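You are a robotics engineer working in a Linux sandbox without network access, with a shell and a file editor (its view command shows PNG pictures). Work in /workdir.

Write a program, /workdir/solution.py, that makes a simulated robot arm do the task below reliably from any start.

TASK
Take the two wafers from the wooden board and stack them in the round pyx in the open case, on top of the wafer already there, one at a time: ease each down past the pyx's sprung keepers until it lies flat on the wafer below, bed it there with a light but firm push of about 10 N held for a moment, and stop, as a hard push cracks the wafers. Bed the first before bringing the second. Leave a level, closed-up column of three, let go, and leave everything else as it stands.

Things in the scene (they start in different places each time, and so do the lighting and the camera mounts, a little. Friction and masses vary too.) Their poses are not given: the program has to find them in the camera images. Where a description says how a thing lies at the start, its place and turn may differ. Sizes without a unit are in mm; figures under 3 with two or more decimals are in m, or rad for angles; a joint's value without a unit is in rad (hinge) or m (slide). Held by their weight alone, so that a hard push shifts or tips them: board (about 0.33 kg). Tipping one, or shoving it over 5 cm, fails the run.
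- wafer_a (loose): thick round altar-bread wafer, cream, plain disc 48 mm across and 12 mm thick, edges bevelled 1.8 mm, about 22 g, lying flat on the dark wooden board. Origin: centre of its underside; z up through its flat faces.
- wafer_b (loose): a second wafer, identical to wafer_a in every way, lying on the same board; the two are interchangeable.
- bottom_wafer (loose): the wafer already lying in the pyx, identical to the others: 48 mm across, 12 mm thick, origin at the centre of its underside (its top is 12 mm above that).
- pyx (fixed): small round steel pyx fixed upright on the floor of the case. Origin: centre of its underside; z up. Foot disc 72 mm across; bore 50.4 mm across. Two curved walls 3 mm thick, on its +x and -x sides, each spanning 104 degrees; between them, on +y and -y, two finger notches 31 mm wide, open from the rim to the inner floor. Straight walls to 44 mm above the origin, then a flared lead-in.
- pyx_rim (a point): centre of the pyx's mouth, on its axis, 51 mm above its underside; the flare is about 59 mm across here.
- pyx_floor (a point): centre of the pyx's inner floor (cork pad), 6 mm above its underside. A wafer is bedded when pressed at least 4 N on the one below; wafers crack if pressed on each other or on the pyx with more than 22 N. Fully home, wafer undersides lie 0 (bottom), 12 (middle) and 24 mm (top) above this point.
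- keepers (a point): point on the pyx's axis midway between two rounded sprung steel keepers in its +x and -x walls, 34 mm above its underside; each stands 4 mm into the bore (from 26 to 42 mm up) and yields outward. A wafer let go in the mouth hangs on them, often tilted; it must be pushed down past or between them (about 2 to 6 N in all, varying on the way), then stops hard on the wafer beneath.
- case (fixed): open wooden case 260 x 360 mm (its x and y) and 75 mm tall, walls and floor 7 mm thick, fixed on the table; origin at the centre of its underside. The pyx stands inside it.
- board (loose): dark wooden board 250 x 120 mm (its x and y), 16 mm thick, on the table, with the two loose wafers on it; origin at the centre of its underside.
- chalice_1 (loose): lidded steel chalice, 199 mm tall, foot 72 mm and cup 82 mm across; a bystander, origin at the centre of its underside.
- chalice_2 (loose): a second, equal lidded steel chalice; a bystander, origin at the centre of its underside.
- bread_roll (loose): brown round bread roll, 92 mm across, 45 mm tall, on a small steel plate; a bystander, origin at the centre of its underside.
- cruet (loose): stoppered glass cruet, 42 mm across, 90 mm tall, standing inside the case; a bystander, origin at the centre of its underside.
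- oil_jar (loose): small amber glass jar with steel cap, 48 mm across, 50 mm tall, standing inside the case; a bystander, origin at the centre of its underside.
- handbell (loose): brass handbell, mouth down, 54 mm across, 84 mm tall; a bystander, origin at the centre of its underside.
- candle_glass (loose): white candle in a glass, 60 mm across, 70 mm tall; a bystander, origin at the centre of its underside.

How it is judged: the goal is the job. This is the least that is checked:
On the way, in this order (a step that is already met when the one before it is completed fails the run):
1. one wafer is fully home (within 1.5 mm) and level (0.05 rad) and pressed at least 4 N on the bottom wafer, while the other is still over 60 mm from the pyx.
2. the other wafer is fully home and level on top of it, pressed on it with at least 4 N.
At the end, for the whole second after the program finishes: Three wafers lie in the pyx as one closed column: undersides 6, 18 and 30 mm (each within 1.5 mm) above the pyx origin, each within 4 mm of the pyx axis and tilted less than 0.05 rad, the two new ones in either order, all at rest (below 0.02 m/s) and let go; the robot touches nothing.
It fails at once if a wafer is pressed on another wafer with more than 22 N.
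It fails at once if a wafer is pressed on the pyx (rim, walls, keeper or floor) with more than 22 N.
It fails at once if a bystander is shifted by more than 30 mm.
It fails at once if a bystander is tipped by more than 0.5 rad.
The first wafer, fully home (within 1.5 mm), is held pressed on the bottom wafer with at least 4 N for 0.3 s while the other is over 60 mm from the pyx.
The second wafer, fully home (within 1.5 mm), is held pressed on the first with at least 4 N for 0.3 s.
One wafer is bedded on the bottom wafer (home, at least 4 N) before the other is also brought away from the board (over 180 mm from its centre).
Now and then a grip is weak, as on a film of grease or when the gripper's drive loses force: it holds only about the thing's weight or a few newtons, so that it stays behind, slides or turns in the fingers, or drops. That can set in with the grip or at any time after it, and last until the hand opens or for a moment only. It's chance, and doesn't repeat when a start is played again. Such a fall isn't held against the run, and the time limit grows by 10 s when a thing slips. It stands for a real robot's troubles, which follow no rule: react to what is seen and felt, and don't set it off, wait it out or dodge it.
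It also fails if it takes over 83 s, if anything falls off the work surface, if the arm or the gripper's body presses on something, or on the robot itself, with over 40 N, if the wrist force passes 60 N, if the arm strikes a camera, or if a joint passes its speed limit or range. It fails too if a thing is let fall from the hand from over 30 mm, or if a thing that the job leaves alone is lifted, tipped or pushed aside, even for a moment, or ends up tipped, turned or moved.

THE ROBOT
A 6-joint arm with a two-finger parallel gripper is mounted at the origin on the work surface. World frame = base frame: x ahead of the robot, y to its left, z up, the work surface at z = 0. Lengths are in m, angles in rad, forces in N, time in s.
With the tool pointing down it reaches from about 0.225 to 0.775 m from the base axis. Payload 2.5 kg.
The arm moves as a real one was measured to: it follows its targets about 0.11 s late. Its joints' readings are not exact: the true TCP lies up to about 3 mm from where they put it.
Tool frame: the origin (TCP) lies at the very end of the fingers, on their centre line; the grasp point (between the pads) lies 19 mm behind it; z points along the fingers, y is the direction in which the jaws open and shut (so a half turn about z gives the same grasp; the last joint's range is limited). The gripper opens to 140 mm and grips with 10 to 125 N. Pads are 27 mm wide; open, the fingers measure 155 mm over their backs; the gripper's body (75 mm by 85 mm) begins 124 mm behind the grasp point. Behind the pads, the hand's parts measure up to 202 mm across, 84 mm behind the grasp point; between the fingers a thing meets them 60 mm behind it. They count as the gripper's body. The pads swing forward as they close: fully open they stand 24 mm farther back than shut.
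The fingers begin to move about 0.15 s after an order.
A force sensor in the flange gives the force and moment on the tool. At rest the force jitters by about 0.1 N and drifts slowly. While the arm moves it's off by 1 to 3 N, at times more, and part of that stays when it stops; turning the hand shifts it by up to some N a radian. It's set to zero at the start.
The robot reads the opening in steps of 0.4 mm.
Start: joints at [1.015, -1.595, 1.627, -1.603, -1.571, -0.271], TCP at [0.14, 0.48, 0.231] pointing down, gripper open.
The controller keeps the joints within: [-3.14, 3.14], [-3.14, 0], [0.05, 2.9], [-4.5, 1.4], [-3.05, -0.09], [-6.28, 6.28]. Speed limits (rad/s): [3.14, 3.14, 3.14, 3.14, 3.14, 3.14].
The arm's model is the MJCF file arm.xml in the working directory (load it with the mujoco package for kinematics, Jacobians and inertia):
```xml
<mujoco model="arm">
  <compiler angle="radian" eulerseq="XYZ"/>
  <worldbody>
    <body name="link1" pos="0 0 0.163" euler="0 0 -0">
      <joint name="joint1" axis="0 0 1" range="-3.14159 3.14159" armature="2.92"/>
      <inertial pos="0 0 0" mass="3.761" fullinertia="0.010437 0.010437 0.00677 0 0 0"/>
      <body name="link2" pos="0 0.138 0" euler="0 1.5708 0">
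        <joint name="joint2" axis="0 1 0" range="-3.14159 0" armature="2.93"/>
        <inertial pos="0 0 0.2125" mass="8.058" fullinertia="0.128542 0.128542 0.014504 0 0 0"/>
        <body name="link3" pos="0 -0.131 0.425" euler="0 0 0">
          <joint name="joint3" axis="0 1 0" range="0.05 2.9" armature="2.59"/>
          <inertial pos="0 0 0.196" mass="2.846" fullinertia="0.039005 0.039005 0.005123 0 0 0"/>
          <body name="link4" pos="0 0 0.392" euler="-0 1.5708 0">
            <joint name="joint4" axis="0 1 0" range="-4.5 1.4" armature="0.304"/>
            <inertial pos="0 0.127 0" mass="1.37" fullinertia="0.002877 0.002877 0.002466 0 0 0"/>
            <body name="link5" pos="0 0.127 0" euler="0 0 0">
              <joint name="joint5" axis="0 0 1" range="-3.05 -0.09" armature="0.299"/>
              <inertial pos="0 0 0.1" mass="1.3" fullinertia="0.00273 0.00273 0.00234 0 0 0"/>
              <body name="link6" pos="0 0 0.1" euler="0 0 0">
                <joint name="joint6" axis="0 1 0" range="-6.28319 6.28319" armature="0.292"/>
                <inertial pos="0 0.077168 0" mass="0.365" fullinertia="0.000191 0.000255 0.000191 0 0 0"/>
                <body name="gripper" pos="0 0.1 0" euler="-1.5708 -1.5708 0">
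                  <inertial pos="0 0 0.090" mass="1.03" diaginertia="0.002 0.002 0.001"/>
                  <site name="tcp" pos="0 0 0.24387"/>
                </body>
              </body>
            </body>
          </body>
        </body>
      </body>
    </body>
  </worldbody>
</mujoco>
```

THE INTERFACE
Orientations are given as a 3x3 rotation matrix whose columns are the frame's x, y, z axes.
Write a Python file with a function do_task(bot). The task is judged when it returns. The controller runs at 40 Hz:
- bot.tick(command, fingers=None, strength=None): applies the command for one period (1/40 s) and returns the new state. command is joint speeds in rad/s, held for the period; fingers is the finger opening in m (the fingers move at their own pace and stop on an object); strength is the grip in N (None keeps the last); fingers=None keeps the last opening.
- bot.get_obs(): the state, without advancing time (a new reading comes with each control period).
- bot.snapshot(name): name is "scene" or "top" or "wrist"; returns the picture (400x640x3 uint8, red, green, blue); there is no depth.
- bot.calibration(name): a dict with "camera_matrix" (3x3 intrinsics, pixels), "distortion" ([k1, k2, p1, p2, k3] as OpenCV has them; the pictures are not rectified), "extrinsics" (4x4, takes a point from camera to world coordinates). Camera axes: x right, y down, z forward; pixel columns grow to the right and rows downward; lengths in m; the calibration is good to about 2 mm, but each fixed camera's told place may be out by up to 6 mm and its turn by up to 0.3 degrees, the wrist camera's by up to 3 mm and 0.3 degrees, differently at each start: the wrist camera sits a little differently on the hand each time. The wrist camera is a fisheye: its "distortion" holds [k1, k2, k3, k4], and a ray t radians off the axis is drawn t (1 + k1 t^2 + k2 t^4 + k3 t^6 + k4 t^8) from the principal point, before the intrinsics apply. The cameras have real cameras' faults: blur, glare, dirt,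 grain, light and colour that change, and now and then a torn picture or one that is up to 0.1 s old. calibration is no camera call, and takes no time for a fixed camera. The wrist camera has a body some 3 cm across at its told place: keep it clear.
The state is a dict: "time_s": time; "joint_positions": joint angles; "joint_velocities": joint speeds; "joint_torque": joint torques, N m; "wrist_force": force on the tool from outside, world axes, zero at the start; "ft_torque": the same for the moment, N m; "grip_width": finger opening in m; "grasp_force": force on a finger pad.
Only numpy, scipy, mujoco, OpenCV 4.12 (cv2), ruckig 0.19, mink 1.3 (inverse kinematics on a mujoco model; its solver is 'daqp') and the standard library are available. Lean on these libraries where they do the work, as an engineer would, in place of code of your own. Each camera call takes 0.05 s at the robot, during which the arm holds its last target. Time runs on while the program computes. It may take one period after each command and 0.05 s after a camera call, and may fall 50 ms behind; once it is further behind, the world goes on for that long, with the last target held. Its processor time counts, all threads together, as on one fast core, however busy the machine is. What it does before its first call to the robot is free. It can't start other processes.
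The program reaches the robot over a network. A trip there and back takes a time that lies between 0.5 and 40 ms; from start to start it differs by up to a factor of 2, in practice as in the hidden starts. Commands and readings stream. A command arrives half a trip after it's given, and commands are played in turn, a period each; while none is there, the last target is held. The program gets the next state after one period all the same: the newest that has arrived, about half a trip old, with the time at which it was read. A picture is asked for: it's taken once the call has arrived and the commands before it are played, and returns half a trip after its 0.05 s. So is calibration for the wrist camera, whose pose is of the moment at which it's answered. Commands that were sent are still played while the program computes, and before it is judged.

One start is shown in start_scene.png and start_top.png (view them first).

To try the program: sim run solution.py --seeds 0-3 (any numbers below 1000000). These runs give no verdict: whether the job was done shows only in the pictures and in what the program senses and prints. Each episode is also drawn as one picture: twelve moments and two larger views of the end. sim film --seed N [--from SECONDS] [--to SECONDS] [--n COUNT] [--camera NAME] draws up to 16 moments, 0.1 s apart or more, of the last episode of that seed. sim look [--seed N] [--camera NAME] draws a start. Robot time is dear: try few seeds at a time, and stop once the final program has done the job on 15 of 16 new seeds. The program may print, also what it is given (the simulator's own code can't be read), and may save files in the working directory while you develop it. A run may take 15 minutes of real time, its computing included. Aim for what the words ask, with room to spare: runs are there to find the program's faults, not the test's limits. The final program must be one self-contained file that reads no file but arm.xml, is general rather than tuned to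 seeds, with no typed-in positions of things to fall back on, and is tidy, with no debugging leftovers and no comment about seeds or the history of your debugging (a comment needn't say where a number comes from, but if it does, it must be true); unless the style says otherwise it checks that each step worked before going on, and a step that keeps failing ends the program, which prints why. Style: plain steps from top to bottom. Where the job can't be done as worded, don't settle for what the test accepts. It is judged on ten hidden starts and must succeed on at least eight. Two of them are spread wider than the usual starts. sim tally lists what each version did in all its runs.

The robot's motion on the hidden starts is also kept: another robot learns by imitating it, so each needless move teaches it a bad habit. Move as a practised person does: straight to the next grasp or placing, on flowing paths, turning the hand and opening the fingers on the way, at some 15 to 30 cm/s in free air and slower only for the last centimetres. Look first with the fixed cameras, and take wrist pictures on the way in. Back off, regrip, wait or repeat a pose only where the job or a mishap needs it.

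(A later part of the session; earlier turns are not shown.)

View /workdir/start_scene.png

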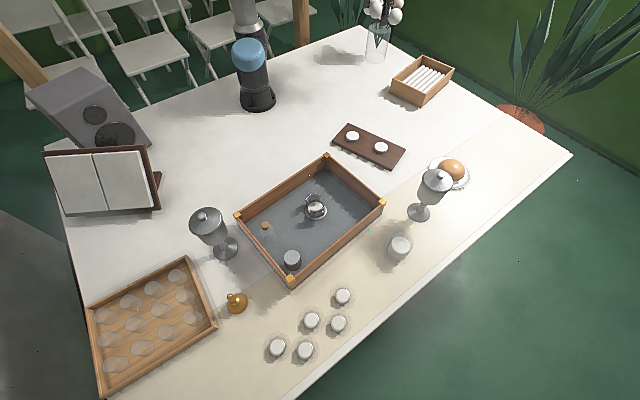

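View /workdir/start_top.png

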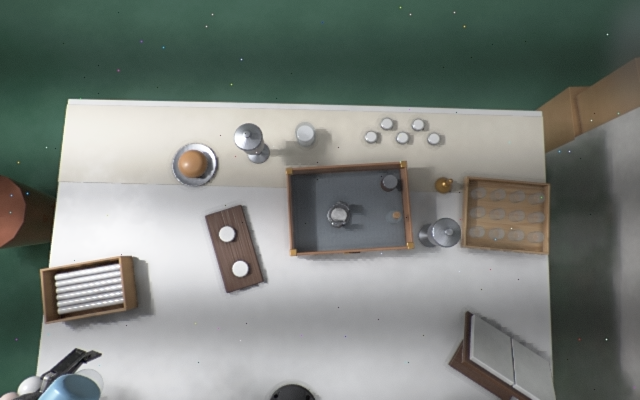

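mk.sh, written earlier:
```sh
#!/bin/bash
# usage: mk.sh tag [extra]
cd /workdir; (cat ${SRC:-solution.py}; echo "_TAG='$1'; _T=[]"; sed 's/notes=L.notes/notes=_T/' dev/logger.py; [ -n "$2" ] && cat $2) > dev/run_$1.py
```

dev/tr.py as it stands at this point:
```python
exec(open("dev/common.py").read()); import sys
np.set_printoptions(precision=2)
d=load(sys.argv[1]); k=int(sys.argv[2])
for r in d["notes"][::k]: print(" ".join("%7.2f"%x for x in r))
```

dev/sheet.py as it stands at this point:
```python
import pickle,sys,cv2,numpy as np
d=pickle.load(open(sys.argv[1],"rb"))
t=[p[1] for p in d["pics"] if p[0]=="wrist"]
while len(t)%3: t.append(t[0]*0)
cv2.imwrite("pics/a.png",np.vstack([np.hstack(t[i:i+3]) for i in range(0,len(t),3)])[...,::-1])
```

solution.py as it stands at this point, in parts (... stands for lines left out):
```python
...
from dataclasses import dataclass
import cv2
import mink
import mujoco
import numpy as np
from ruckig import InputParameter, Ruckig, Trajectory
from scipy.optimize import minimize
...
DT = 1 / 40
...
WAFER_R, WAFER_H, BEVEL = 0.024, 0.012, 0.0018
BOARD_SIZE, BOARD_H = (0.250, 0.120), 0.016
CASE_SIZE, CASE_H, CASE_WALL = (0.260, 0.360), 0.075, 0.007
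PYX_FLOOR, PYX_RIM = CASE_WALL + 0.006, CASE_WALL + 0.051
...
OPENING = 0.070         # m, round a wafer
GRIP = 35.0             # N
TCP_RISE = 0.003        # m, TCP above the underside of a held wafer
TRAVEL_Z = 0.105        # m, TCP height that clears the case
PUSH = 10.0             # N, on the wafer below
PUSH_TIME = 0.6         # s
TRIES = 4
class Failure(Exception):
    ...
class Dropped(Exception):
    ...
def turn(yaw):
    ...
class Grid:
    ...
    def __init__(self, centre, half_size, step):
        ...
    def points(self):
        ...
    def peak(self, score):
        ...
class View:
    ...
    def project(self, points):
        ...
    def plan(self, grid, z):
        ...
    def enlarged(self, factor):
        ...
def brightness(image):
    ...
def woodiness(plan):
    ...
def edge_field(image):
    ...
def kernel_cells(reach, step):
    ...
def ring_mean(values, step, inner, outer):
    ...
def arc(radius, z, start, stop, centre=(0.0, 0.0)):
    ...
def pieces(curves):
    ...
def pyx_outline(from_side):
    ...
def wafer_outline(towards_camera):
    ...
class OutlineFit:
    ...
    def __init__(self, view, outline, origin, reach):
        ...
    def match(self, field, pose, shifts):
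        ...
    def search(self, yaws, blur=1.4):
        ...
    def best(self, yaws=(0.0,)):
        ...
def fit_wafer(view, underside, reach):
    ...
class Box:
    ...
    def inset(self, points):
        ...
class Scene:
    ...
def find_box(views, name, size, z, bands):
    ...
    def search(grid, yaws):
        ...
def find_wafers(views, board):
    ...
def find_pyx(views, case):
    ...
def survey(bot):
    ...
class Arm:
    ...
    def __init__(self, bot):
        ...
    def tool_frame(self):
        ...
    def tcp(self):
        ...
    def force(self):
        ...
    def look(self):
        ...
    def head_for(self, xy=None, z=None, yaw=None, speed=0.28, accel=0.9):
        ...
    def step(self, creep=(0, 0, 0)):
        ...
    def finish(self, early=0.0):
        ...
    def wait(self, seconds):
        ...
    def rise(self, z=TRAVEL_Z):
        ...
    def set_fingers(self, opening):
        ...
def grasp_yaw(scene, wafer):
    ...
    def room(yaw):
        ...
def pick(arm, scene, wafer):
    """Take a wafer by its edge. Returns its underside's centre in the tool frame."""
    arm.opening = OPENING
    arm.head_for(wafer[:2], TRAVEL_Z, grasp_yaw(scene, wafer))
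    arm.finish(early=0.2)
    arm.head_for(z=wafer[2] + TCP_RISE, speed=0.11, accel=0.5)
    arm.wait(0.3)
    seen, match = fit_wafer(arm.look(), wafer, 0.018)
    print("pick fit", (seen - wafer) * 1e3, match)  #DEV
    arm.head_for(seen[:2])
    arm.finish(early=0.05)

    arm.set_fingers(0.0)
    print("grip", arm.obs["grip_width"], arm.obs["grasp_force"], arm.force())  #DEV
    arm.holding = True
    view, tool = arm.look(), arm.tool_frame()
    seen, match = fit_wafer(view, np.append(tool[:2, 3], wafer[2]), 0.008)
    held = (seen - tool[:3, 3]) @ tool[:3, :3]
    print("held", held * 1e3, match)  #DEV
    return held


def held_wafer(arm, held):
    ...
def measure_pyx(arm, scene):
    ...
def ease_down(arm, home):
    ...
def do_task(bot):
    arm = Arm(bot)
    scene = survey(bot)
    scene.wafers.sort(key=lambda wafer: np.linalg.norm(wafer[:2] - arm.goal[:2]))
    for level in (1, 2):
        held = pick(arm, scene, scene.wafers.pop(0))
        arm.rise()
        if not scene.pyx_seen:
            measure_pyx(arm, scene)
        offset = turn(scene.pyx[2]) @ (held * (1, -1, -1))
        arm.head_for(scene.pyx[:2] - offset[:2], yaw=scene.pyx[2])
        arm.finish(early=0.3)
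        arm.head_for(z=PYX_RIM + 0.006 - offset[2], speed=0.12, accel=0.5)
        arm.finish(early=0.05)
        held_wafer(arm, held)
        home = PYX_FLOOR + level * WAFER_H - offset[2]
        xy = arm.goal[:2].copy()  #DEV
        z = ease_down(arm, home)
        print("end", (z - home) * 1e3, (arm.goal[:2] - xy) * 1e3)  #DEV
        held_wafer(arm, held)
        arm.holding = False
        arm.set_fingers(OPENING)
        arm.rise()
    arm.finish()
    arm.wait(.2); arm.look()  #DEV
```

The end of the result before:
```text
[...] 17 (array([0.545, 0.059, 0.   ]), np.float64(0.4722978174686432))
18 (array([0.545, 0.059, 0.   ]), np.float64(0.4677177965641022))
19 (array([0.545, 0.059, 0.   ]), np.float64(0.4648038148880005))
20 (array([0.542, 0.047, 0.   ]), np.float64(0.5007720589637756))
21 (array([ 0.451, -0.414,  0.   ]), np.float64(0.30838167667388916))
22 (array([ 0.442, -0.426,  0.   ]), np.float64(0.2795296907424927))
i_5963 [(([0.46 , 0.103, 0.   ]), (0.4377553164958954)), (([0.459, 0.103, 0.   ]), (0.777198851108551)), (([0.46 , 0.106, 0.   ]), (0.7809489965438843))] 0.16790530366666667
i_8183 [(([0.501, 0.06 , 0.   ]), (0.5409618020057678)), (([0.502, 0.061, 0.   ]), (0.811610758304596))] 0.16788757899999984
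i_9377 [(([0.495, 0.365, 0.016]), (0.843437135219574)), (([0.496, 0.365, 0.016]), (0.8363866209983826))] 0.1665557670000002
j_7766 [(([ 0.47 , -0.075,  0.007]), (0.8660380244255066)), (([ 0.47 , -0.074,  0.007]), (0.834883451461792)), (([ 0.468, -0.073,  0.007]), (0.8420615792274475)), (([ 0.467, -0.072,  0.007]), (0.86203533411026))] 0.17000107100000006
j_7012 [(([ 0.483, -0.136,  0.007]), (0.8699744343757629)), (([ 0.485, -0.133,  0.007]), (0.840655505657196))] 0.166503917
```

```bash
cd /workdir; sed -i 's/faint=ON_WHITE), scene), 0.52/faint=ON_WHITE), scene), 0.55/' dev/sol_dev.py; dev/mk.sh k dev/inject.py; sim run dev/run_k.py --seeds 8 | grep -v "grip 0"; sim run dev/run_k.py --seeds 0 | grep -v "grip 0"; python - <<'E'
exec(open("dev/common.py").read())
d=load("data/b_7780.pkl"); T=np.array([t[3]["time_s"] for t in d["ticks"]]); P=np.array([fk(t[3]["joint_positions"])[:3,3] for t in d["ticks"]])
v=np.linalg.norm(np.diff(P,axis=0),axis=1)/np.maximum(np.diff(T),1e-3)
im=np.full((700,1800,3),255,"u1")
for y,c in ((v*1000,(255,0,0)),(P[1:,2]*1500,(0,0,255))): cv2.polylines(im,[np.c_[T[1:]*75,350-y].astype("i4")],False,c)
cv2.polylines(im,[np.c_[900-P[:,1]*1800,700-P[:,2]*1400].astype("i4")],False,(0,0,0))
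cv2.imwrite("pics/a.png",im)
E
```

View /workdir/pics/a.png

```text
seed 8: ran (35.88 s, 1.22 s of it while the program computed)
  peaks (forces smoothed over 0.04 s; joint_speed as a share of its limit): {'wrist_N': 11.22, 'joint_speed': 0.51}
  printed:
      2.2 sight 0.73/0.45 [0.3736 0.3033 0.016 ]
      3.4 sight 0.53/0.35 [-0.001   0.0004  0.0033]
      5.7 sight 0.58/0.30 [ 0.5601 -0.0522 -0.0007]
      pyx change [-3.8777  0.1693 -0.0406]
      6.8 sight 0.51/0.35 [-0.0015  0.0003  0.0033]
      11.6 end -0.1 True
    Wafer 1 is bedded.
      14.0 sight 0.78/0.45 [0.4806 0.2824 0.016 ]
      15.2 sight 0.55/0.35 [-0.0012  0.001   0.0033]
    INJECT d 0.22 16.7 [0.5336 0.064  0.105 ]
    Wafer 2: the wafer slipped out of the fingers.
      18.0 sight 0.46/0.55 [0.5372 0.028  0.007 ]
      18.3 sight 0.46/0.55 [0.5373 0.0282 0.007 ]
      18.5 sight 0.46/0.55 [0.5373 0.0281 0.007 ]
      20.0 sight 0.87/0.55 [0.5333 0.0247 0.007 ]
      21.6 sight 0.84/0.45 [0.5343 0.027  0.007 ]
      24.5 sight 0.64/0.35 [-0.0013  0.001   0.0032]
      26.5 sight 0.51/0.35 [-0.0014  0.0005  0.0032]
      33.6 end -0.04 False
    Wafer 2 is bedded.
    log k_7780
seed 8 drawn, picture: /workdir/pics/film_68_8.png
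1 run
seed 0: ran (38.3 s, 0.68 s of it while the program computed)
  peaks (forces smoothed over 0.04 s; joint_speed as a share of its limit): {'wrist_N': 11.74, 'joint_speed': 0.2}
  printed:
      2.5 sight 0.74/0.45 [0.3993 0.1955 0.016 ]
      3.7 sight 0.55/0.35 [-0.0013  0.0026  0.0033]
      6.0 sight 0.57/0.30 [ 0.6445 -0.1491  0.0427]
      pyx change [-0.2546 -4.4828  2.4487]
      7.1 sight 0.43/0.35 [-0.0015  0.0018  0.0033]
      12.1 end -0.12 True
    Wafer 1 is bedded.
      14.5 sight 0.77/0.45 [0.5355 0.162  0.016 ]
      15.7 sight 0.55/0.35 [-0.0009  0.0026  0.0033]
    Wafer 2: the wafer slipped out of the fingers.
      17.2 sight 0.83/0.55 [0.535  0.1599 0.016 ]
      17.8 sight 0.83/0.45 [0.5357 0.1596 0.016 ]
      20.6 sight 0.55/0.35 [-0.0011  0.0025  0.0031]
      22.9 sight 0.45/0.35 [-0.0012  0.0016  0.0031]
      29.6 end -0.87 False
    The wafer moved in the fingers; bedding it with the fingertips.
      36.4 pushed 0.58
    Wafer 2 is bedded.
    log k_8755
seed 0 drawn, picture: /workdir/pics/film_69_0.png
1 run
```

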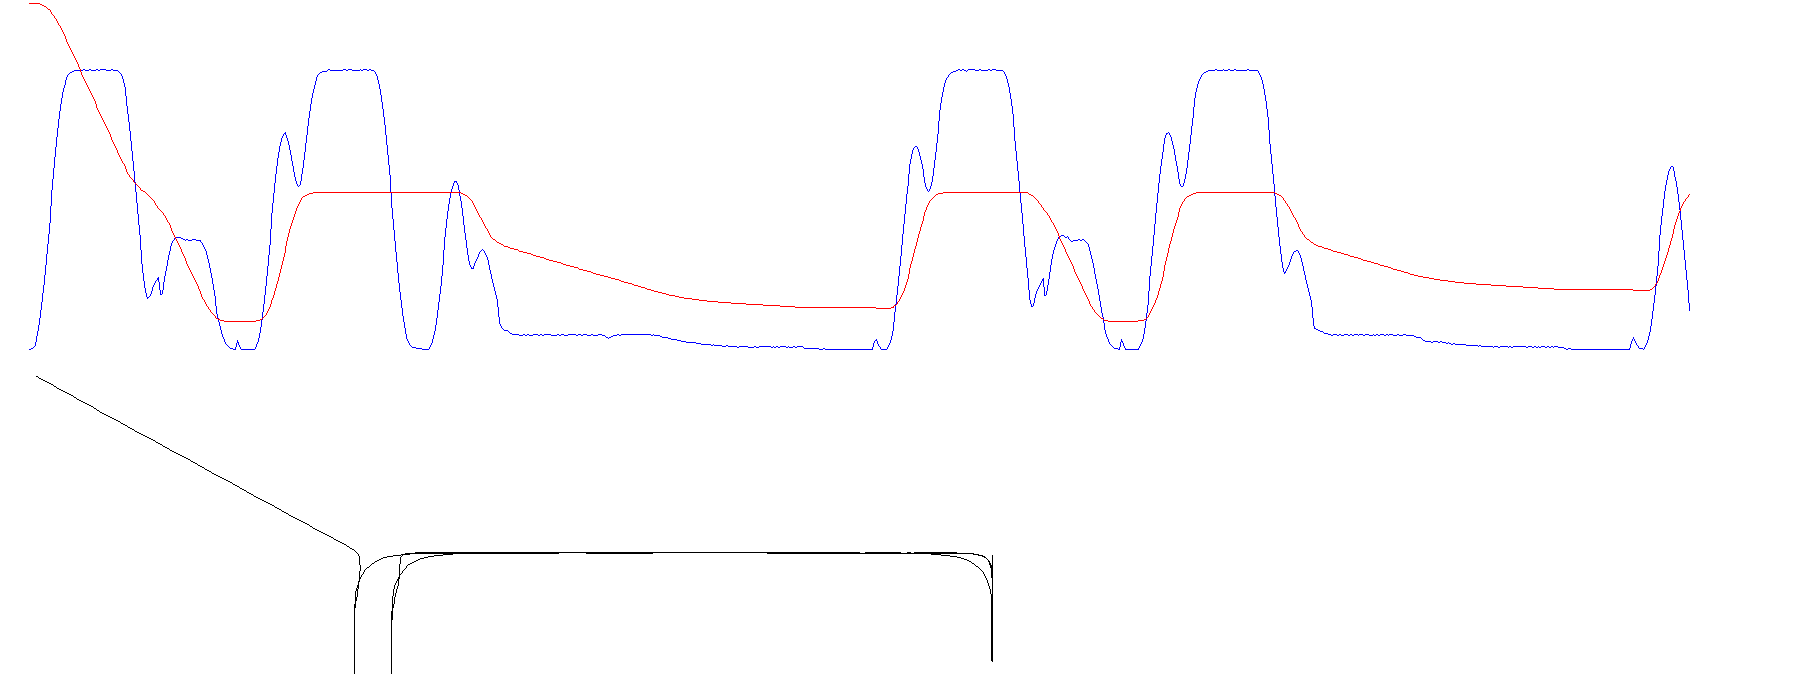

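```bash
cd /workdir; python dev/tr.py data/k_8755.pkl 12 | cut -c1-48,65- | sed -n 14,42p; python - <<'E'
s=open("dev/sol_dev.py").read()
def rep(a,b,n=1):
    global s
    assert s.count(a)==n,(a,s.count(a))
    s=s.replace(a,b)
rep("    arm.finish(early=0.2)\n","    arm.finish(early=0.3)\n")
rep("    arm.wait(0.3)\n    seen","    arm.wait(0.35)\n    seen")
rep('''        if pressed >= PUSH_TIME or above < -margin:
            return above
''','''        if pressed >= PUSH_TIME:
            print(f"Held a push of {force[2] - drag:.1f} N, {1000 * above:+.1f} mm from the expected height.")
            return above
        if above < -margin:
            return above
''')
open("dev/sol_dev.py","w").write(s)
open("solution.py","w").write("".join(l for l in s.splitlines(True) if "#DEV" not in l))
E
awk 'length>120' solution.py; python -m pyflakes solution.py 2>&1 | head; sed -n '1,60p;215,$p' solution.py | head -c 29000
```

```text
  11.35   -0.03   -0.63   -4.13    1.27    6.18   44.40   35.21    0.23
  11.65   -0.09   -0.82   -3.84    1.38    8.85   44.40   35.33    0.23
  11.95   -0.12   -0.95   -3.02    1.05    9.08   44.40   35.37    0.23
  23.40   27.36   26.75    0.07    0.50   -0.30   47.20    3.59   -0.16
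  23.70   25.88   25.25   -0.35   -0.34    0.11   47.20    3.59   -0.11
  24.00   24.37   23.75   -0.03   -0.01   -0.74   47.20    3.59   -0.36
  24.30   22.88   22.25    0.88   -0.03   -0.59   47.20    3.59   -0.50
  24.60   21.37   20.75    0.54    0.42   -0.21   47.20    3.59   -0.22
  24.90   19.86   19.25   -0.31    0.75   -0.13   47.20    3.59   -0.11
  25.20   18.37   17.75    0.08    0.27   -0.48   47.20    3.59   -0.39
  25.50   16.87   16.25    0.52    0.67   -0.39   47.20    3.59   -0.41
  25.80   15.37   14.75    0.27    0.61    0.65   47.20    3.59    0.38
  26.10   13.87   13.25    0.58    0.30    0.70   47.20    3.59    0.68
  26.40   12.37   11.75    0.35   -0.13    0.01   47.20    3.59    0.05
  26.70   10.87   10.25   -0.19    0.02   -0.40   47.20    3.59   -0.23
  27.00    9.36    8.75   -0.22   -0.06   -0.34   47.20    3.59   -0.35
  27.30    7.89    7.25    0.80    0.36    0.06   47.20    3.62   -0.33
  27.60    6.44    5.75    0.46    0.82    0.60   47.20    3.86    0.32
  27.90    4.94    4.25   -0.12    0.52    0.47   47.20    3.60    0.35
  28.20    3.51    2.98   -0.08    0.61    0.38   47.20    3.60    0.43
  28.50    2.49    2.07    0.15    0.20    0.58   47.20    3.60    0.50
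  28.80    1.60    1.17    0.55    1.25    0.29   47.20    3.60    0.37
  29.10    0.69    0.27    0.80    0.51    0.42   47.20    3.60    0.48
  29.40   -0.20   -0.63    0.19    0.49    0.28   47.20    3.60    0.48
  31.50   22.29   21.00   -0.26    0.02    0.53    0.00    0.00    0.27
  31.80   19.29   18.00   -0.44   -0.06    0.87    0.00    0.00    0.67
  32.10   16.29   15.00   -0.03    0.12    0.96    0.00    0.00    0.74
  32.40   13.30   12.00   -0.76    0.19    1.01    0.00    0.00    0.70
  32.70   10.32    9.17   -0.61   -0.70    0.77    0.00    0.00    0.63
"""Stack the two wafers from the board in the pyx, bedding each with a light push.

The fixed cameras give rough places, the wrist camera the fine ones, and the
wrist force guides each wafer past the keepers and onto the one below.
"""
from dataclasses import dataclass, replace

import cv2
import mink
import mujoco
import numpy as np
from ruckig import InputParameter, Ruckig, Trajectory
from scipy.optimize import minimize

cv2.setNumThreads(1)

DT = 1 / 40

# The things: sizes, and heights above the table (m).
WAFER_R, WAFER_H, BEVEL = 0.024, 0.012, 0.0018
BOARD_SIZE, BOARD_H = (0.250, 0.120), 0.016
CASE_SIZE, CASE_H, CASE_WALL = (0.260, 0.360), 0.075, 0.007
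CUP_R, CUP_Z, FOOT_R = 0.041, 0.170, 0.036  # of a chalice
PYX_FLOOR, PYX_RIM = CASE_WALL + 0.006, CASE_WALL + 0.051

# The robot and its way of working.
REACH = (0.225, 0.775)  # m, from the base axis
OPENING = 0.070         # m, round a wafer
GRIP = 35.0             # N
TCP_RISE = 0.003        # m, TCP above the underside of a held wafer
TRAVEL_Z = 0.105        # m, TCP height that clears the case
BERTH = 0.145           # m, from the TCP to a chalice's axis in passing
EASE_SPEED = 0.015      # m/s, past the keepers
WARY_SPEED = 0.005      # m/s, slow enough to meet a hard stop anywhere
PUSH = 10.0             # N, on the wafer below
PUSH_TIME = 0.6         # s
TRIES = 4
ON_WHITE = 0.005        # edge contrast at which to look for a wafer that may lie on the white cloth


class Failure(Exception):
    """The job cannot go on; the message says why."""


class Lost(Exception):
    """The wafer is not where it should be and has to be found again."""


def turn(yaw):
    c, s = np.cos(yaw), np.sin(yaw)
    return np.array([[c, -s, 0], [s, c, 0], [0, 0, 1]])


def within_reach(points):
    distance = np.linalg.norm(points, axis=-1)
    return (distance > REACH[0]) & (distance < REACH[1])


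# ---------------------------------------------------------------- pictures

        normal = 2 * np.arctan2(along[:, 0], -along[:, 1], dtype=np.float32)
        places = ends.mean(axis=1, dtype=np.float32) + shifts.astype(np.float32)[:, None]
        seen = cv2.remap(field, places, None, cv2.INTER_LINEAR)
        return seen.reshape(len(shifts), -1) @ np.column_stack([np.cos(normal), np.sin(normal)]).ravel() / len(ends)

    def search(self, yaws, blur=1.4):
        """The best pose for each yaw, and the matches."""
        field = cv2.GaussianBlur(self.field, (0, 0), blur)
        matches = np.array([self.match(field, (*self.origin[:2], yaw), self.shifts) for yaw in yaws])
        places = self.origin[:2] + np.linalg.solve(self.pixels_per_m, self.shifts[matches.argmax(axis=1)].T).T
        return np.column_stack([places, yaws]), matches.max(axis=1)

    def best(self, yaws=(0.0,)):
        """The best pose, refined, and its match. With a single yaw, that yaw is kept."""
        poses, matches = self.search(yaws)
        field = cv2.GaussianBlur(self.field, (0, 0), 0.8)
        steps = np.diag([0.001, 0.001, 0.04])[:3 if len(yaws) > 1 else 2]
        start, simplex = poses[matches.argmax()], np.eye(len(steps) + 1, len(steps), k=-1)
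        result = minimize(lambda step: -self.match(field, start + step @ steps, np.zeros((1, 2)))[0],
                          simplex[0], method="Nelder-Mead",
                          options={"initial_simplex": simplex, "xatol": 0.05, "fatol": 1e-3, "maxfev": 100})
        return start + result.x @ steps, -result.fun


def fit_wafer(view, underside, reach):
    """The underside's centre of the wafer near a rough place, and how well it matches."""
    pose, match = OutlineFit(view, wafer_outline(view.pose[:3, 3] - underside), underside, reach).best()
    return np.append(pose[:2], underside[2]), match


def fit_pyx(view, rough):
    """The pyx's (x, y, yaw) near a rough one, and how well it matches."""
    fit = OutlineFit(view, pyx_outline(from_side=False), np.append(rough[:2], CASE_WALL), 0.018)
    return fit.best(rough[2] + np.radians(np.arange(-90, 90, 6)))


# ---------------------------------------------------------------- finding the things

@dataclass
class Box:
    """A rectangle on the table."""
    centre: np.ndarray
    yaw: float
    size: tuple

    def inset(self, points):
        """How far points lie inside the outline (negative outside)."""
        local = np.abs((points - self.centre) @ turn(self.yaw)[:2, :2])
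        return np.minimum(self.size[0] / 2 - local[..., 0], self.size[1] / 2 - local[..., 1])


@dataclass
class Scene:
    """What is known about the table."""
    top: View               # the top camera's picture from the start
    board: Box
    case: Box
    chalices: list
    wafers: list            # undersides of the wafers that still wait on the board
    pyx: np.ndarray         # x, y, yaw
    pyx_seen: bool = False  # whether the wrist camera has measured it


def find_box(views, name, size, z, look, bands, outside=None):
    """The rectangle of this size and look. A band is (from, to, weight of that look), as insets from the outline."""
    def search(grid, yaws):
        wood = np.mean([look(view.plan(grid, z)) for view in views], axis=0)
        cells = kernel_cells(np.hypot(*size) / 2 + 0.03, grid.step)
        allowed, found = within_reach(grid.points()), []
        if outside is not None:
            allowed &= outside.inset(grid.points()) < -0.04
        for yaw in yaws:
            inset = Box(np.zeros(2), yaw, size).inset(cells)
            masks = [((inset >= low) & (inset < high), weight) for low, high, weight in bands]
            kernel = sum(weight * mask / mask.sum() for mask, weight in masks)
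            centre, score = grid.peak(cv2.filter2D(wood, -1, kernel, borderType=cv2.BORDER_REPLICATE) * allowed)
            found.append((Box(centre, yaw, size), score))
        return max(found, key=lambda item: item[1])

    box, _ = search(Grid((0.48, 0), (0.48, 0.84), 0.008), np.radians(np.arange(-90, 90, 6)))
    box, score = search(Grid(box.centre, 0.28, 0.004), box.yaw + np.radians(np.arange(-4, 5, 2)))
    if score < 0.35:
        raise Failure(f"the {name} is not to be seen")
    return box


def find_wafers(views, board):
    """Undersides of the two pale discs on the board."""
    grid = Grid(board.centre, 0.17, 0.002)
    cells = grid.points()
    lights = [brightness(view.plan(grid, BOARD_H + WAFER_H)) for view in views]
    contrasts = [ring_mean(light, grid.step, 0, 0.021) - ring_mean(light, grid.step, 0.027, 0.033) for light in lights]
    wafers = []
    for place, contrast in grid.two_peaks(np.mean(contrasts, axis=0) * (board.inset(cells) > 0.008), 0.046):
        if contrast < 0.15:
            raise Failure("two wafers are not to be seen on the board")
        # The cameras' calibrations disagree a little: average their own peaks.
        near = np.linalg.norm(cells - place, axis=2) < 0.025
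        peaks = [grid.peak(own * near) for own in contrasts]
        place = np.mean([own for own, value in peaks if value > 0.5 * contrast], axis=0)
        wafers.append(np.append(place, BOARD_H))
    return wafers


def find_pyx(views, case):
    """Rough (x, y, yaw) of the pyx: the many-edged thing in the case with no amber or cork about it."""
    grid = Grid(case.centre, 0.22, 0.002)
    score = np.zeros(grid.shape)
    for view in views:
        plan = view.plan(grid, PYX_FLOOR + WAFER_H)
        edges = np.hypot(*np.gradient(cv2.GaussianBlur(brightness(plan), (0, 0), 0.8)))
        score += ring_mean(edges - 0.1 * woodiness(plan), grid.step, 0, 0.036)
        score -= ring_mean(edges, grid.step, 0.042, 0.054)

    yaws = np.radians(np.arange(-90, 90, 6))
    enlarged = [(view.enlarged(3), pyx_outline(from_side)) for view, from_side in zip(views, (False, True))]
    candidates = grid.two_peaks(score * (case.inset(grid.points()) > 0.045), 0.06)
    found = []
    for place, value in candidates:
        if value >= 0.5 * candidates[0][1]:
            poses, matches = zip(*[OutlineFit(view, outline, np.append(place, CASE_WALL), 0.022).search(yaws, 0.8)
                                   for view, outline in enlarged])
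            found += zip(np.mean(poses, axis=0), np.mean(matches, axis=0))
    pose, match = max(found, key=lambda item: item[1], default=(None, 0.0))
    if match < 0.2:
        raise Failure("the pyx is not to be seen in the case")
    return pose


def find_chalices(views):
    """Places of the two chalices, the only things tall enough to be in the hand's way."""
    grid = Grid((0.55, 0), (0.39, 0.63), 0.003)
    score = sum(cv2.dilate(roundness(view, grid, z, radius), np.ones((4, 4)))
                for view in views for z, radius in ((CUP_Z, CUP_R), (0.003, FOOT_R))) / 4
    return [place for place, match in grid.two_peaks(score, 2 * CUP_R) if match > 0.4]


def survey(bot):
    """Find everything with the top and scene cameras."""
    for tries_left in reversed(range(TRIES)):
        views = []
        for name in ("top", "scene"):
            told = bot.calibration(name)
            views.append(View(bot.snapshot(name), told["camera_matrix"], told["distortion"], told["extrinsics"]))
        try:
            case = find_box(views, "case", CASE_SIZE, CASE_H, woodiness,
                            [(-0.002, 0.010, 1), (-0.03, -0.01, -0.5), (0.04, 1, -0.5)])
            board = find_box(views, "board", BOARD_SIZE, BOARD_H, dark_woodiness,
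                             [(0, 1, 1), (-0.025, -0.005, -1)], outside=case)
            return Scene(views[0], board, case, find_chalices(views), find_wafers(views, board), find_pyx(views, case))
        except Failure:
            if not tries_left:
                raise


def find_stray_wafer(view, scene):
    """The underside of a disc, on the board, case floor or table, that is none of the known ones; and its match."""
    grid = Grid(view.pose[:2, 3], 0.33, 0.0015)
    cells = grid.points()
    on_board, in_case = scene.board.inset(cells) > 0, scene.case.inset(cells) > 0
    possible = within_reach(cells) & (np.linalg.norm(cells - scene.pyx[:2], axis=2) > 0.05)
    for waiting in scene.wafers:
        possible &= np.linalg.norm(cells - waiting[:2], axis=2) > 0.03

    # Rule out the round things that stood there from the start, such as the jar's cap, at any height they may have.
    stood = (roundness(scene.top, grid, 0.057, 0.023) > 0.45) & ~on_board
    stood = cv2.dilate(stood.astype(np.uint8), cv2.getStructuringElement(cv2.MORPH_ELLIPSE, (29, 29)))
    for height in (0.0, 0.025, 0.05):
        parallax = cv2.getRotationMatrix2D((grid.shape[1] / 2,) * 2, 0, view.pose[2, 3] / (view.pose[2, 3] - height))
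        possible &= on_board | (cv2.warpAffine(stood, parallax, grid.shape) == 0)

    frame = replace(view, image=np.pad(np.ones_like(view.image[1:-1, 1:-1, 0]), 1))
    found = []
    for z, region in ((BOARD_H, on_board), (CASE_WALL, in_case), (0.0, ~on_board & ~in_case)):
        top = z + WAFER_H - BEVEL
        plan = view.plan(grid, top)
        light = brightness(plan)
        pale = ring_mean(light, grid.step, 0, 0.02) > ring_mean(light, grid.step, 0.027, 0.036) - 0.1
        pale &= ring_mean(woodiness(plan), grid.step, 0, 0.02) < 0.5
        pale &= ring_mean(frame.plan(grid, top), grid.step, 0, WAFER_R) > 0.9
        place, value = grid.peak(roundness(view, grid, top, WAFER_R) * (region & possible & pale))
        if value > 0.3:
            found.append(fit_wafer(view, np.append(place, z), 0.004))
    return max(found, key=lambda item: item[1], default=(None, 0.0))


# ---------------------------------------------------------------- the arm

class Arm:
    """Moves the downward-pointing tool in (x, y, z, yaw) as a sum of smooth, overlapping strokes."""

    def __init__(self, bot):
        self.bot = bot
        self.model = mujoco.MjModel.from_xml_path("arm.xml")
        self.data = mujoco.MjData(self.model)
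        self.task = mink.FrameTask("tcp", "site", position_cost=1.0, orientation_cost=1.0)
        self.target = mink.Configuration(self.model)
        self.obs = bot.get_obs()
        self.target.update(np.array(self.obs["joint_positions"], float))
        tool = self.tool_frame()
        self.camera = bot.calibration("wrist")
        self.mount = np.linalg.inv(tool) @ self.camera["extrinsics"]
        self.goal = np.append(tool[:3, 3], np.arctan2(tool[1, 0], tool[0, 0]))  # where the strokes end
        self.pose = self.goal.copy()                                           # where they have got to
        self.velocity = np.zeros(4)
        self.strokes, self.clock = [], 0.0
        self.opening = OPENING
        self.holding = False

    def tool_frame(self):
        """The tool's pose by the joint readings."""
        self.data.qpos[:] = self.obs["joint_positions"]
        mujoco.mj_kinematics(self.model, self.data)
        frame = np.eye(4)
        frame[:3, :3] = self.data.site("tcp").xmat.reshape(3, 3)
        frame[:3, 3] = self.data.site("tcp").xpos
        return frame

    def tcp(self):
        return self.tool_frame()[:3, 3]

    def force(self):
        return np.array(self.obs["wrist_force"])

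    def sight(self, find, least_match):
        """What find(view) makes of a wrist picture, or None if three pictures in a row match too poorly."""
        for _ in range(3):
            image = self.bot.snapshot("wrist")
            self.obs = self.bot.get_obs()
            found, match = find(View(image, self.camera["camera_matrix"], self.camera["distortion"],
                                     self.tool_frame() @ self.mount, fisheye=True))
            if match >= least_match:
                return found
        return None

    def head_for(self, xy=None, z=None, yaw=None, speed=0.28, accel=0.9):
        """Start a straight stroke on top of those under way. What is not named stays as it is."""
        goal = self.goal.copy()
        for part, value in ((slice(2), xy), (2, z), (3, yaw)):
            if value is not None:
                goal[part] = value
        shift = goal - self.goal
        length = max(np.linalg.norm(shift[:3]), 0.2 * abs(shift[3]), 1e-6)
        request, profile = InputParameter(1), Trajectory(1)
        request.current_position, request.target_position = [0.0], [length]
        request.max_velocity, request.max_acceleration, request.max_jerk = [speed], [accel], [8 * accel]
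        Ruckig(1).calculate(request, profile)
        self.strokes.append((self.clock, profile, shift / length, length))
        self.goal = goal

    def step(self, creep=(0, 0, 0, 0)):
        """One control period, with a creeping velocity added to the strokes."""
        self.clock += DT
        self.goal += DT * np.asarray(creep)
        self.strokes = [stroke for stroke in self.strokes if self.clock < stroke[0] + stroke[1].duration]
        pose = self.goal.copy()
        for start, profile, direction, length in self.strokes:
            pose -= direction * (length - profile.at_time(self.clock - start)[0][0])
        self.pose, self.velocity = pose, (pose - self.pose) / DT
        rotation = mink.SO3.from_matrix(turn(self.pose[3]) @ np.diag([1.0, -1.0, -1.0]))
        self.task.set_target(mink.SE3.from_rotation_and_translation(rotation, self.pose[:3]))
        speeds = mink.solve_ik(self.target, [self.task], DT, "daqp", damping=1e-9)
        speeds /= max(1.0, np.abs(speeds).max() / 2.5)
        self.target.integrate_inplace(speeds, DT)
        self.obs = self.bot.tick(speeds, self.opening, GRIP)
        if self.holding and self.obs["grip_width"] < 0.030:
            raise Lost("the wafer slipped out of the fingers")

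    def finish(self, early=0.0):
        """Play the strokes until this many seconds before their end."""
        while any(start + profile.duration - self.clock > early for start, profile, _, _ in self.strokes):
            self.step()

    def wait(self, seconds):
        for _ in range(round(seconds / DT)):
            self.step()

    def brake(self):
        """Give up the strokes under way and come smoothly to rest."""
        self.strokes, self.goal, velocity = [], self.pose.copy(), self.velocity
        for share in np.linspace(1, 0, 9)[1:]:
            self.step(share * velocity)

    def rise(self):
        """Go straight up, and return in time for the next stroke to round the corner."""
        self.head_for(z=TRAVEL_Z)
        while self.pose[2] < TRAVEL_Z - 0.045:
            self.step()

    def set_fingers(self, opening):
        """Move the fingers and wait until they have arrived or stopped on something."""
        self.opening = opening
        widths = [self.obs["grip_width"]]
        while abs(widths[-1] - opening) > 0.004 and len(widths) < 60:
            self.step()
            widths.append(self.obs["grip_width"])
            if len(widths) > 12 and np.ptp(widths[-4:]) < 0.0005:
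                break


# ---------------------------------------------------------------- the steps

def grasp_yaw(scene, wafer):
    """The turn of the hand nearest the pyx's at which the fingers have room round a wafer."""
    tips = Grid((0, 0), (0.014, OPENING / 2 + 0.007), 0.007).points()
    fingers = Grid((0, 0), (0.015, 0.065), 0.005).points()
    hand = Grid((0, 0), (0.040, 0.085), 0.005).points()

    def room(yaw):
        low, high, top = (wafer[:2] + part @ turn(yaw)[:2, :2].T for part in (tips, fingers, hand))
        gaps = [np.abs(scene.case.inset(high) - CASE_WALL / 2).min() - CASE_WALL,
                np.linalg.norm(high - scene.pyx[:2], axis=2).min() - 0.042]
        gaps += [np.linalg.norm(low - other[:2], axis=2).min() - WAFER_R for other in scene.wafers]
        gaps += [np.linalg.norm(top - chalice, axis=2).min() - CUP_R for chalice in scene.chalices]
        if wafer[2] < BOARD_H:
            gaps.append(-scene.board.inset(low).max())
        return min(*gaps, 0.010)

    return max(scene.pyx[2] + np.radians(sorted(range(-90, 91, 5), key=abs)), key=room)


def travel(arm, scene, xy, yaw):
    """Start for a place at travelling height, bending the path round a chalice that stands too near it."""
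    start, way = arm.goal[:2], xy - arm.goal[:2]
    for chalice in scene.chalices:
        share = (chalice - start) @ way / max(way @ way, 1e-9)
        away = start + share * way - chalice
        if 0.1 < share < 0.9 and np.linalg.norm(away) < BERTH - 0.01:
            arm.head_for(chalice + BERTH * away / np.linalg.norm(away), TRAVEL_Z)
            arm.finish(early=0.4)
    arm.head_for(xy, TRAVEL_Z, yaw)


def feel_down(arm, z):
    """Lower the open fingers slowly to a height, stopping short if they touch something."""
    zero = arm.force()
    while arm.pose[2] > z:
        arm.step((0, 0, -0.012, 0))
        if arm.force()[2] - zero[2] > 5:
            arm.head_for(z=arm.tcp()[2] + 0.004)
            arm.finish()
            if arm.tcp()[2] > z + WAFER_H:
                raise Lost("the fingers landed on something")
            return


def sight_held(arm, held):
    """Where a wafer shows in the tool frame, if it is at the depth of the guess `held`; None if it does not show."""
    def find(view):
        tool = arm.tool_frame()
        seen, match = fit_wafer(view, tool[:3, 3] + tool[:3, :3] @ held, 0.008)
        return (seen - tool[:3, 3]) @ tool[:3, :3], match

    return arm.sight(find, 0.35)


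def pick(arm, scene, wafer, stray):
    """Take a wafer by its edge and lift it. Returns the centre of its underside in the tool frame."""
    arm.opening = OPENING
    travel(arm, scene, wafer[:2], grasp_yaw(scene, wafer))
    arm.finish(early=0.3)
    arm.head_for(z=wafer[2] + (0.025 if stray else TCP_RISE), speed=0.11, accel=0.5)
    arm.wait(0.35)
    seen = arm.sight(lambda view: fit_wafer(replace(view, faint=ON_WHITE) if stray else view, wafer, 0.022), 0.45)
    # A stray that shifts between two wrist pictures is still rolling, or is the top of something taller.
    if seen is None or (stray and np.linalg.norm(seen - wafer) > 0.007):
        raise Lost("the wafer is not under the hand")
    arm.head_for(seen[:2])
    arm.finish(early=0.05)
    if stray:
        feel_down(arm, wafer[2] + TCP_RISE)

    arm.set_fingers(0.0)
    if abs(arm.obs["grip_width"] - 2 * WAFER_R) > 0.008:
        let_go(arm)
        raise Lost("the fingers did not close on the wafer")
    arm.holding = True
    centred = np.array([0, 0, arm.tcp()[2] - wafer[2]])
    held = sight_held(arm, centred)
    arm.rise()
    return centred if held is None else held


def measure_pyx(arm, scene):
    """Go to just short of the pyx, where the hand does not hide it, and measure it with the wrist camera."""
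    for _ in range(TRIES):
        axes = turn(scene.pyx[2])[:2, :2]
        side = np.copysign(0.05, (arm.goal[:2] - scene.pyx[:2]) @ axes[:, 1])
        travel(arm, scene, scene.pyx[:2] + axes @ (-0.035, side), scene.pyx[2])
        arm.finish()
        arm.wait(0.15)
        seen = arm.sight(lambda view: fit_pyx(view, scene.pyx), 0.3)
        if seen is None:
            break
        # The camera's mounting error cancels against the held wafer's only if the hand turns little after this.
        scene.pyx_seen = abs(seen[2] - scene.pyx[2]) < 0.35
        scene.pyx = seen
        if scene.pyx_seen:
            return
    raise Failure("the wrist camera cannot make out the pyx")


def bring_over_pyx(arm, scene, point, height):
    """Bring a point given in the tool frame to a height above the pyx's rim, the fingers in line with the notches."""
    if not scene.pyx_seen:
        measure_pyx(arm, scene)
    offset = turn(scene.pyx[2]) @ (point * (1, -1, -1))
    over = scene.pyx[:2] - offset[:2]
    if np.linalg.norm(over - arm.goal[:2]) > 0.02:
        travel(arm, scene, over, scene.pyx[2])
    else:
        arm.head_for(over, yaw=scene.pyx[2])
    arm.finish(early=0.3)
    arm.head_for(z=PYX_RIM + height - offset[2], speed=0.12, accel=0.5)
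    arm.finish(early=0.1)


def ease_down(arm, home, margin, top_speed):
    """Creep down, giving way sideways, and hold the push on whatever stops the tool.

    A stop is expected with the TCP within `margin` of the height `home`. Returns how far above `home` the
    tool ended: less than -margin if it met nothing firm.
    """
    readings = []
    for _ in range(12):
        arm.step((0, 0, -top_speed, 0))
        readings.append(arm.force())
    zero = np.mean(readings[5:], axis=0)

    drag, pressed = 0.0, 0.0  # the keepers' share of the force; how long the push has been held
    for _ in range(round(20 / DT)):
        force, above = arm.force() - zero, arm.tcp()[2] - home
        shortfall = PUSH + drag - force[2]
        pressed = pressed + DT if abs(shortfall) < 2 else 0.0
        if pressed >= PUSH_TIME:
            print(f"Held a push of {force[2] - drag:.1f} N, {1000 * above:+.1f} mm from the expected height.")
            return above
        if above < -margin:
            return above
        if np.linalg.norm(force) < 7:
            speed = np.clip(1.5 * (arm.pose[2] - home - margin), 0.003, top_speed)
            if above > margin:
                drag += 0.2 * (np.clip(force[2], -1, 3) - drag)
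        else:
            speed = 0.0003 * shortfall
        give = 0.0003 * force[:2] * (1 - 1.5 / max(np.linalg.norm(force[:2]), 1.5))
        arm.step((*give, -speed, 0))
    raise Failure("the push in the pyx does not settle")


def let_go(arm):
    arm.holding = False
    arm.set_fingers(OPENING)
    if arm.obs["grip_width"] < 2 * WAFER_R + 0.004:
        raise Failure("the fingers do not open")


def insert(arm, scene, held, level, stray):
    """Ease the held wafer into the pyx, push and let go. Returns whether it was pushed at its proper depth."""
    home, margin = PYX_FLOOR + level * WAFER_H + held[2], 0.0008
    for _ in range(TRIES):
        bring_over_pyx(arm, scene, held, 0.008)
        now = sight_held(arm, held)
        sits_true = not stray and now is not None and np.linalg.norm(now - held) < 0.001
        above = ease_down(arm, home, margin, EASE_SPEED if sits_true else WARY_SPEED)
        if arm.tcp()[2] - held[2] < PYX_RIM - 0.006:
            let_go(arm)
            return abs(above) <= margin
        print("The wafer caught on the pyx's rim; measuring again.")
        scene.pyx_seen = False
        arm.rise()
    raise Failure("the wafer does not enter the pyx")


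def push_home(arm, scene, level):
    """Bed a wafer that lies loose in the pyx, with the shut fingertips."""
    home, margin = PYX_FLOOR + (level + 1) * WAFER_H, 0.004
    for _ in range(2):
        arm.head_for(z=max(arm.goal[2], PYX_RIM + 0.025))
        arm.finish(early=0.1)
        arm.set_fingers(0.0)
        bring_over_pyx(arm, scene, np.zeros(3), 0.016)
        above = ease_down(arm, home, margin, 2 * WARY_SPEED)
        if above < -margin:
            raise Lost("the wafer is not in the pyx")
        if above <= margin:
            return
    raise Failure("the wafer is jammed in the pyx")


def find_again(arm, scene):
    """Look for a lost wafer. Returns its underside, or None if it can only be in the pyx."""
    fell_in = arm.holding and np.linalg.norm(arm.tcp()[:2] - scene.pyx[:2]) < 0.006
    arm.holding = False
    arm.brake()
    if fell_in:
        return None
    arm.rise()
    arm.opening = OPENING
    here = arm.goal[:2].copy()
    behind = here - 0.08 * turn(arm.goal[3])[:2, 0]
    for xy, z in ((here, TRAVEL_Z), (behind, 0.18), (scene.board.centre, 0.22), (scene.case.centre, 0.22)):
        if not within_reach(xy):
            continue
        arm.head_for(xy, z)
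        arm.finish()
        arm.wait(0.4)
        wafer = arm.sight(lambda view: find_stray_wafer(replace(view, faint=ON_WHITE), scene), 0.55)
        if wafer is not None:
            return wafer
    return None


def stack_wafer(arm, scene, wafer, level):
    """Take one wafer to the pyx and bed it as the given level above the bottom wafer."""
    for attempt in range(TRIES):
        stray = attempt > 0
        try:
            if stray:
                wafer = find_again(arm, scene)
            if wafer is not None:
                held = pick(arm, scene, wafer, stray)
                if insert(arm, scene, held, level, stray):
                    return
                print("The wafer moved in the fingers; bedding it with the fingertips.")
            push_home(arm, scene, level)
            return
        except Lost as mishap:
            print(f"Wafer {level}: {mishap}.")
    raise Failure(f"wafer {level} was lost {TRIES} times")


def do_task(bot):
    arm = Arm(bot)
    try:
        scene = survey(bot)
        scene.wafers.sort(key=lambda wafer: np.linalg.norm(wafer[:2] - arm.goal[:2]))
        for level in (1, 2):
            stack_wafer(arm, scene, scene.wafers.pop(0), level)
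            print(f"Wafer {level} is bedded.")
            arm.rise()
        arm.finish()
    except Failure as reason:
        print(f"Stopped: {reason}.")
        arm.holding = False
        arm.brake()
```

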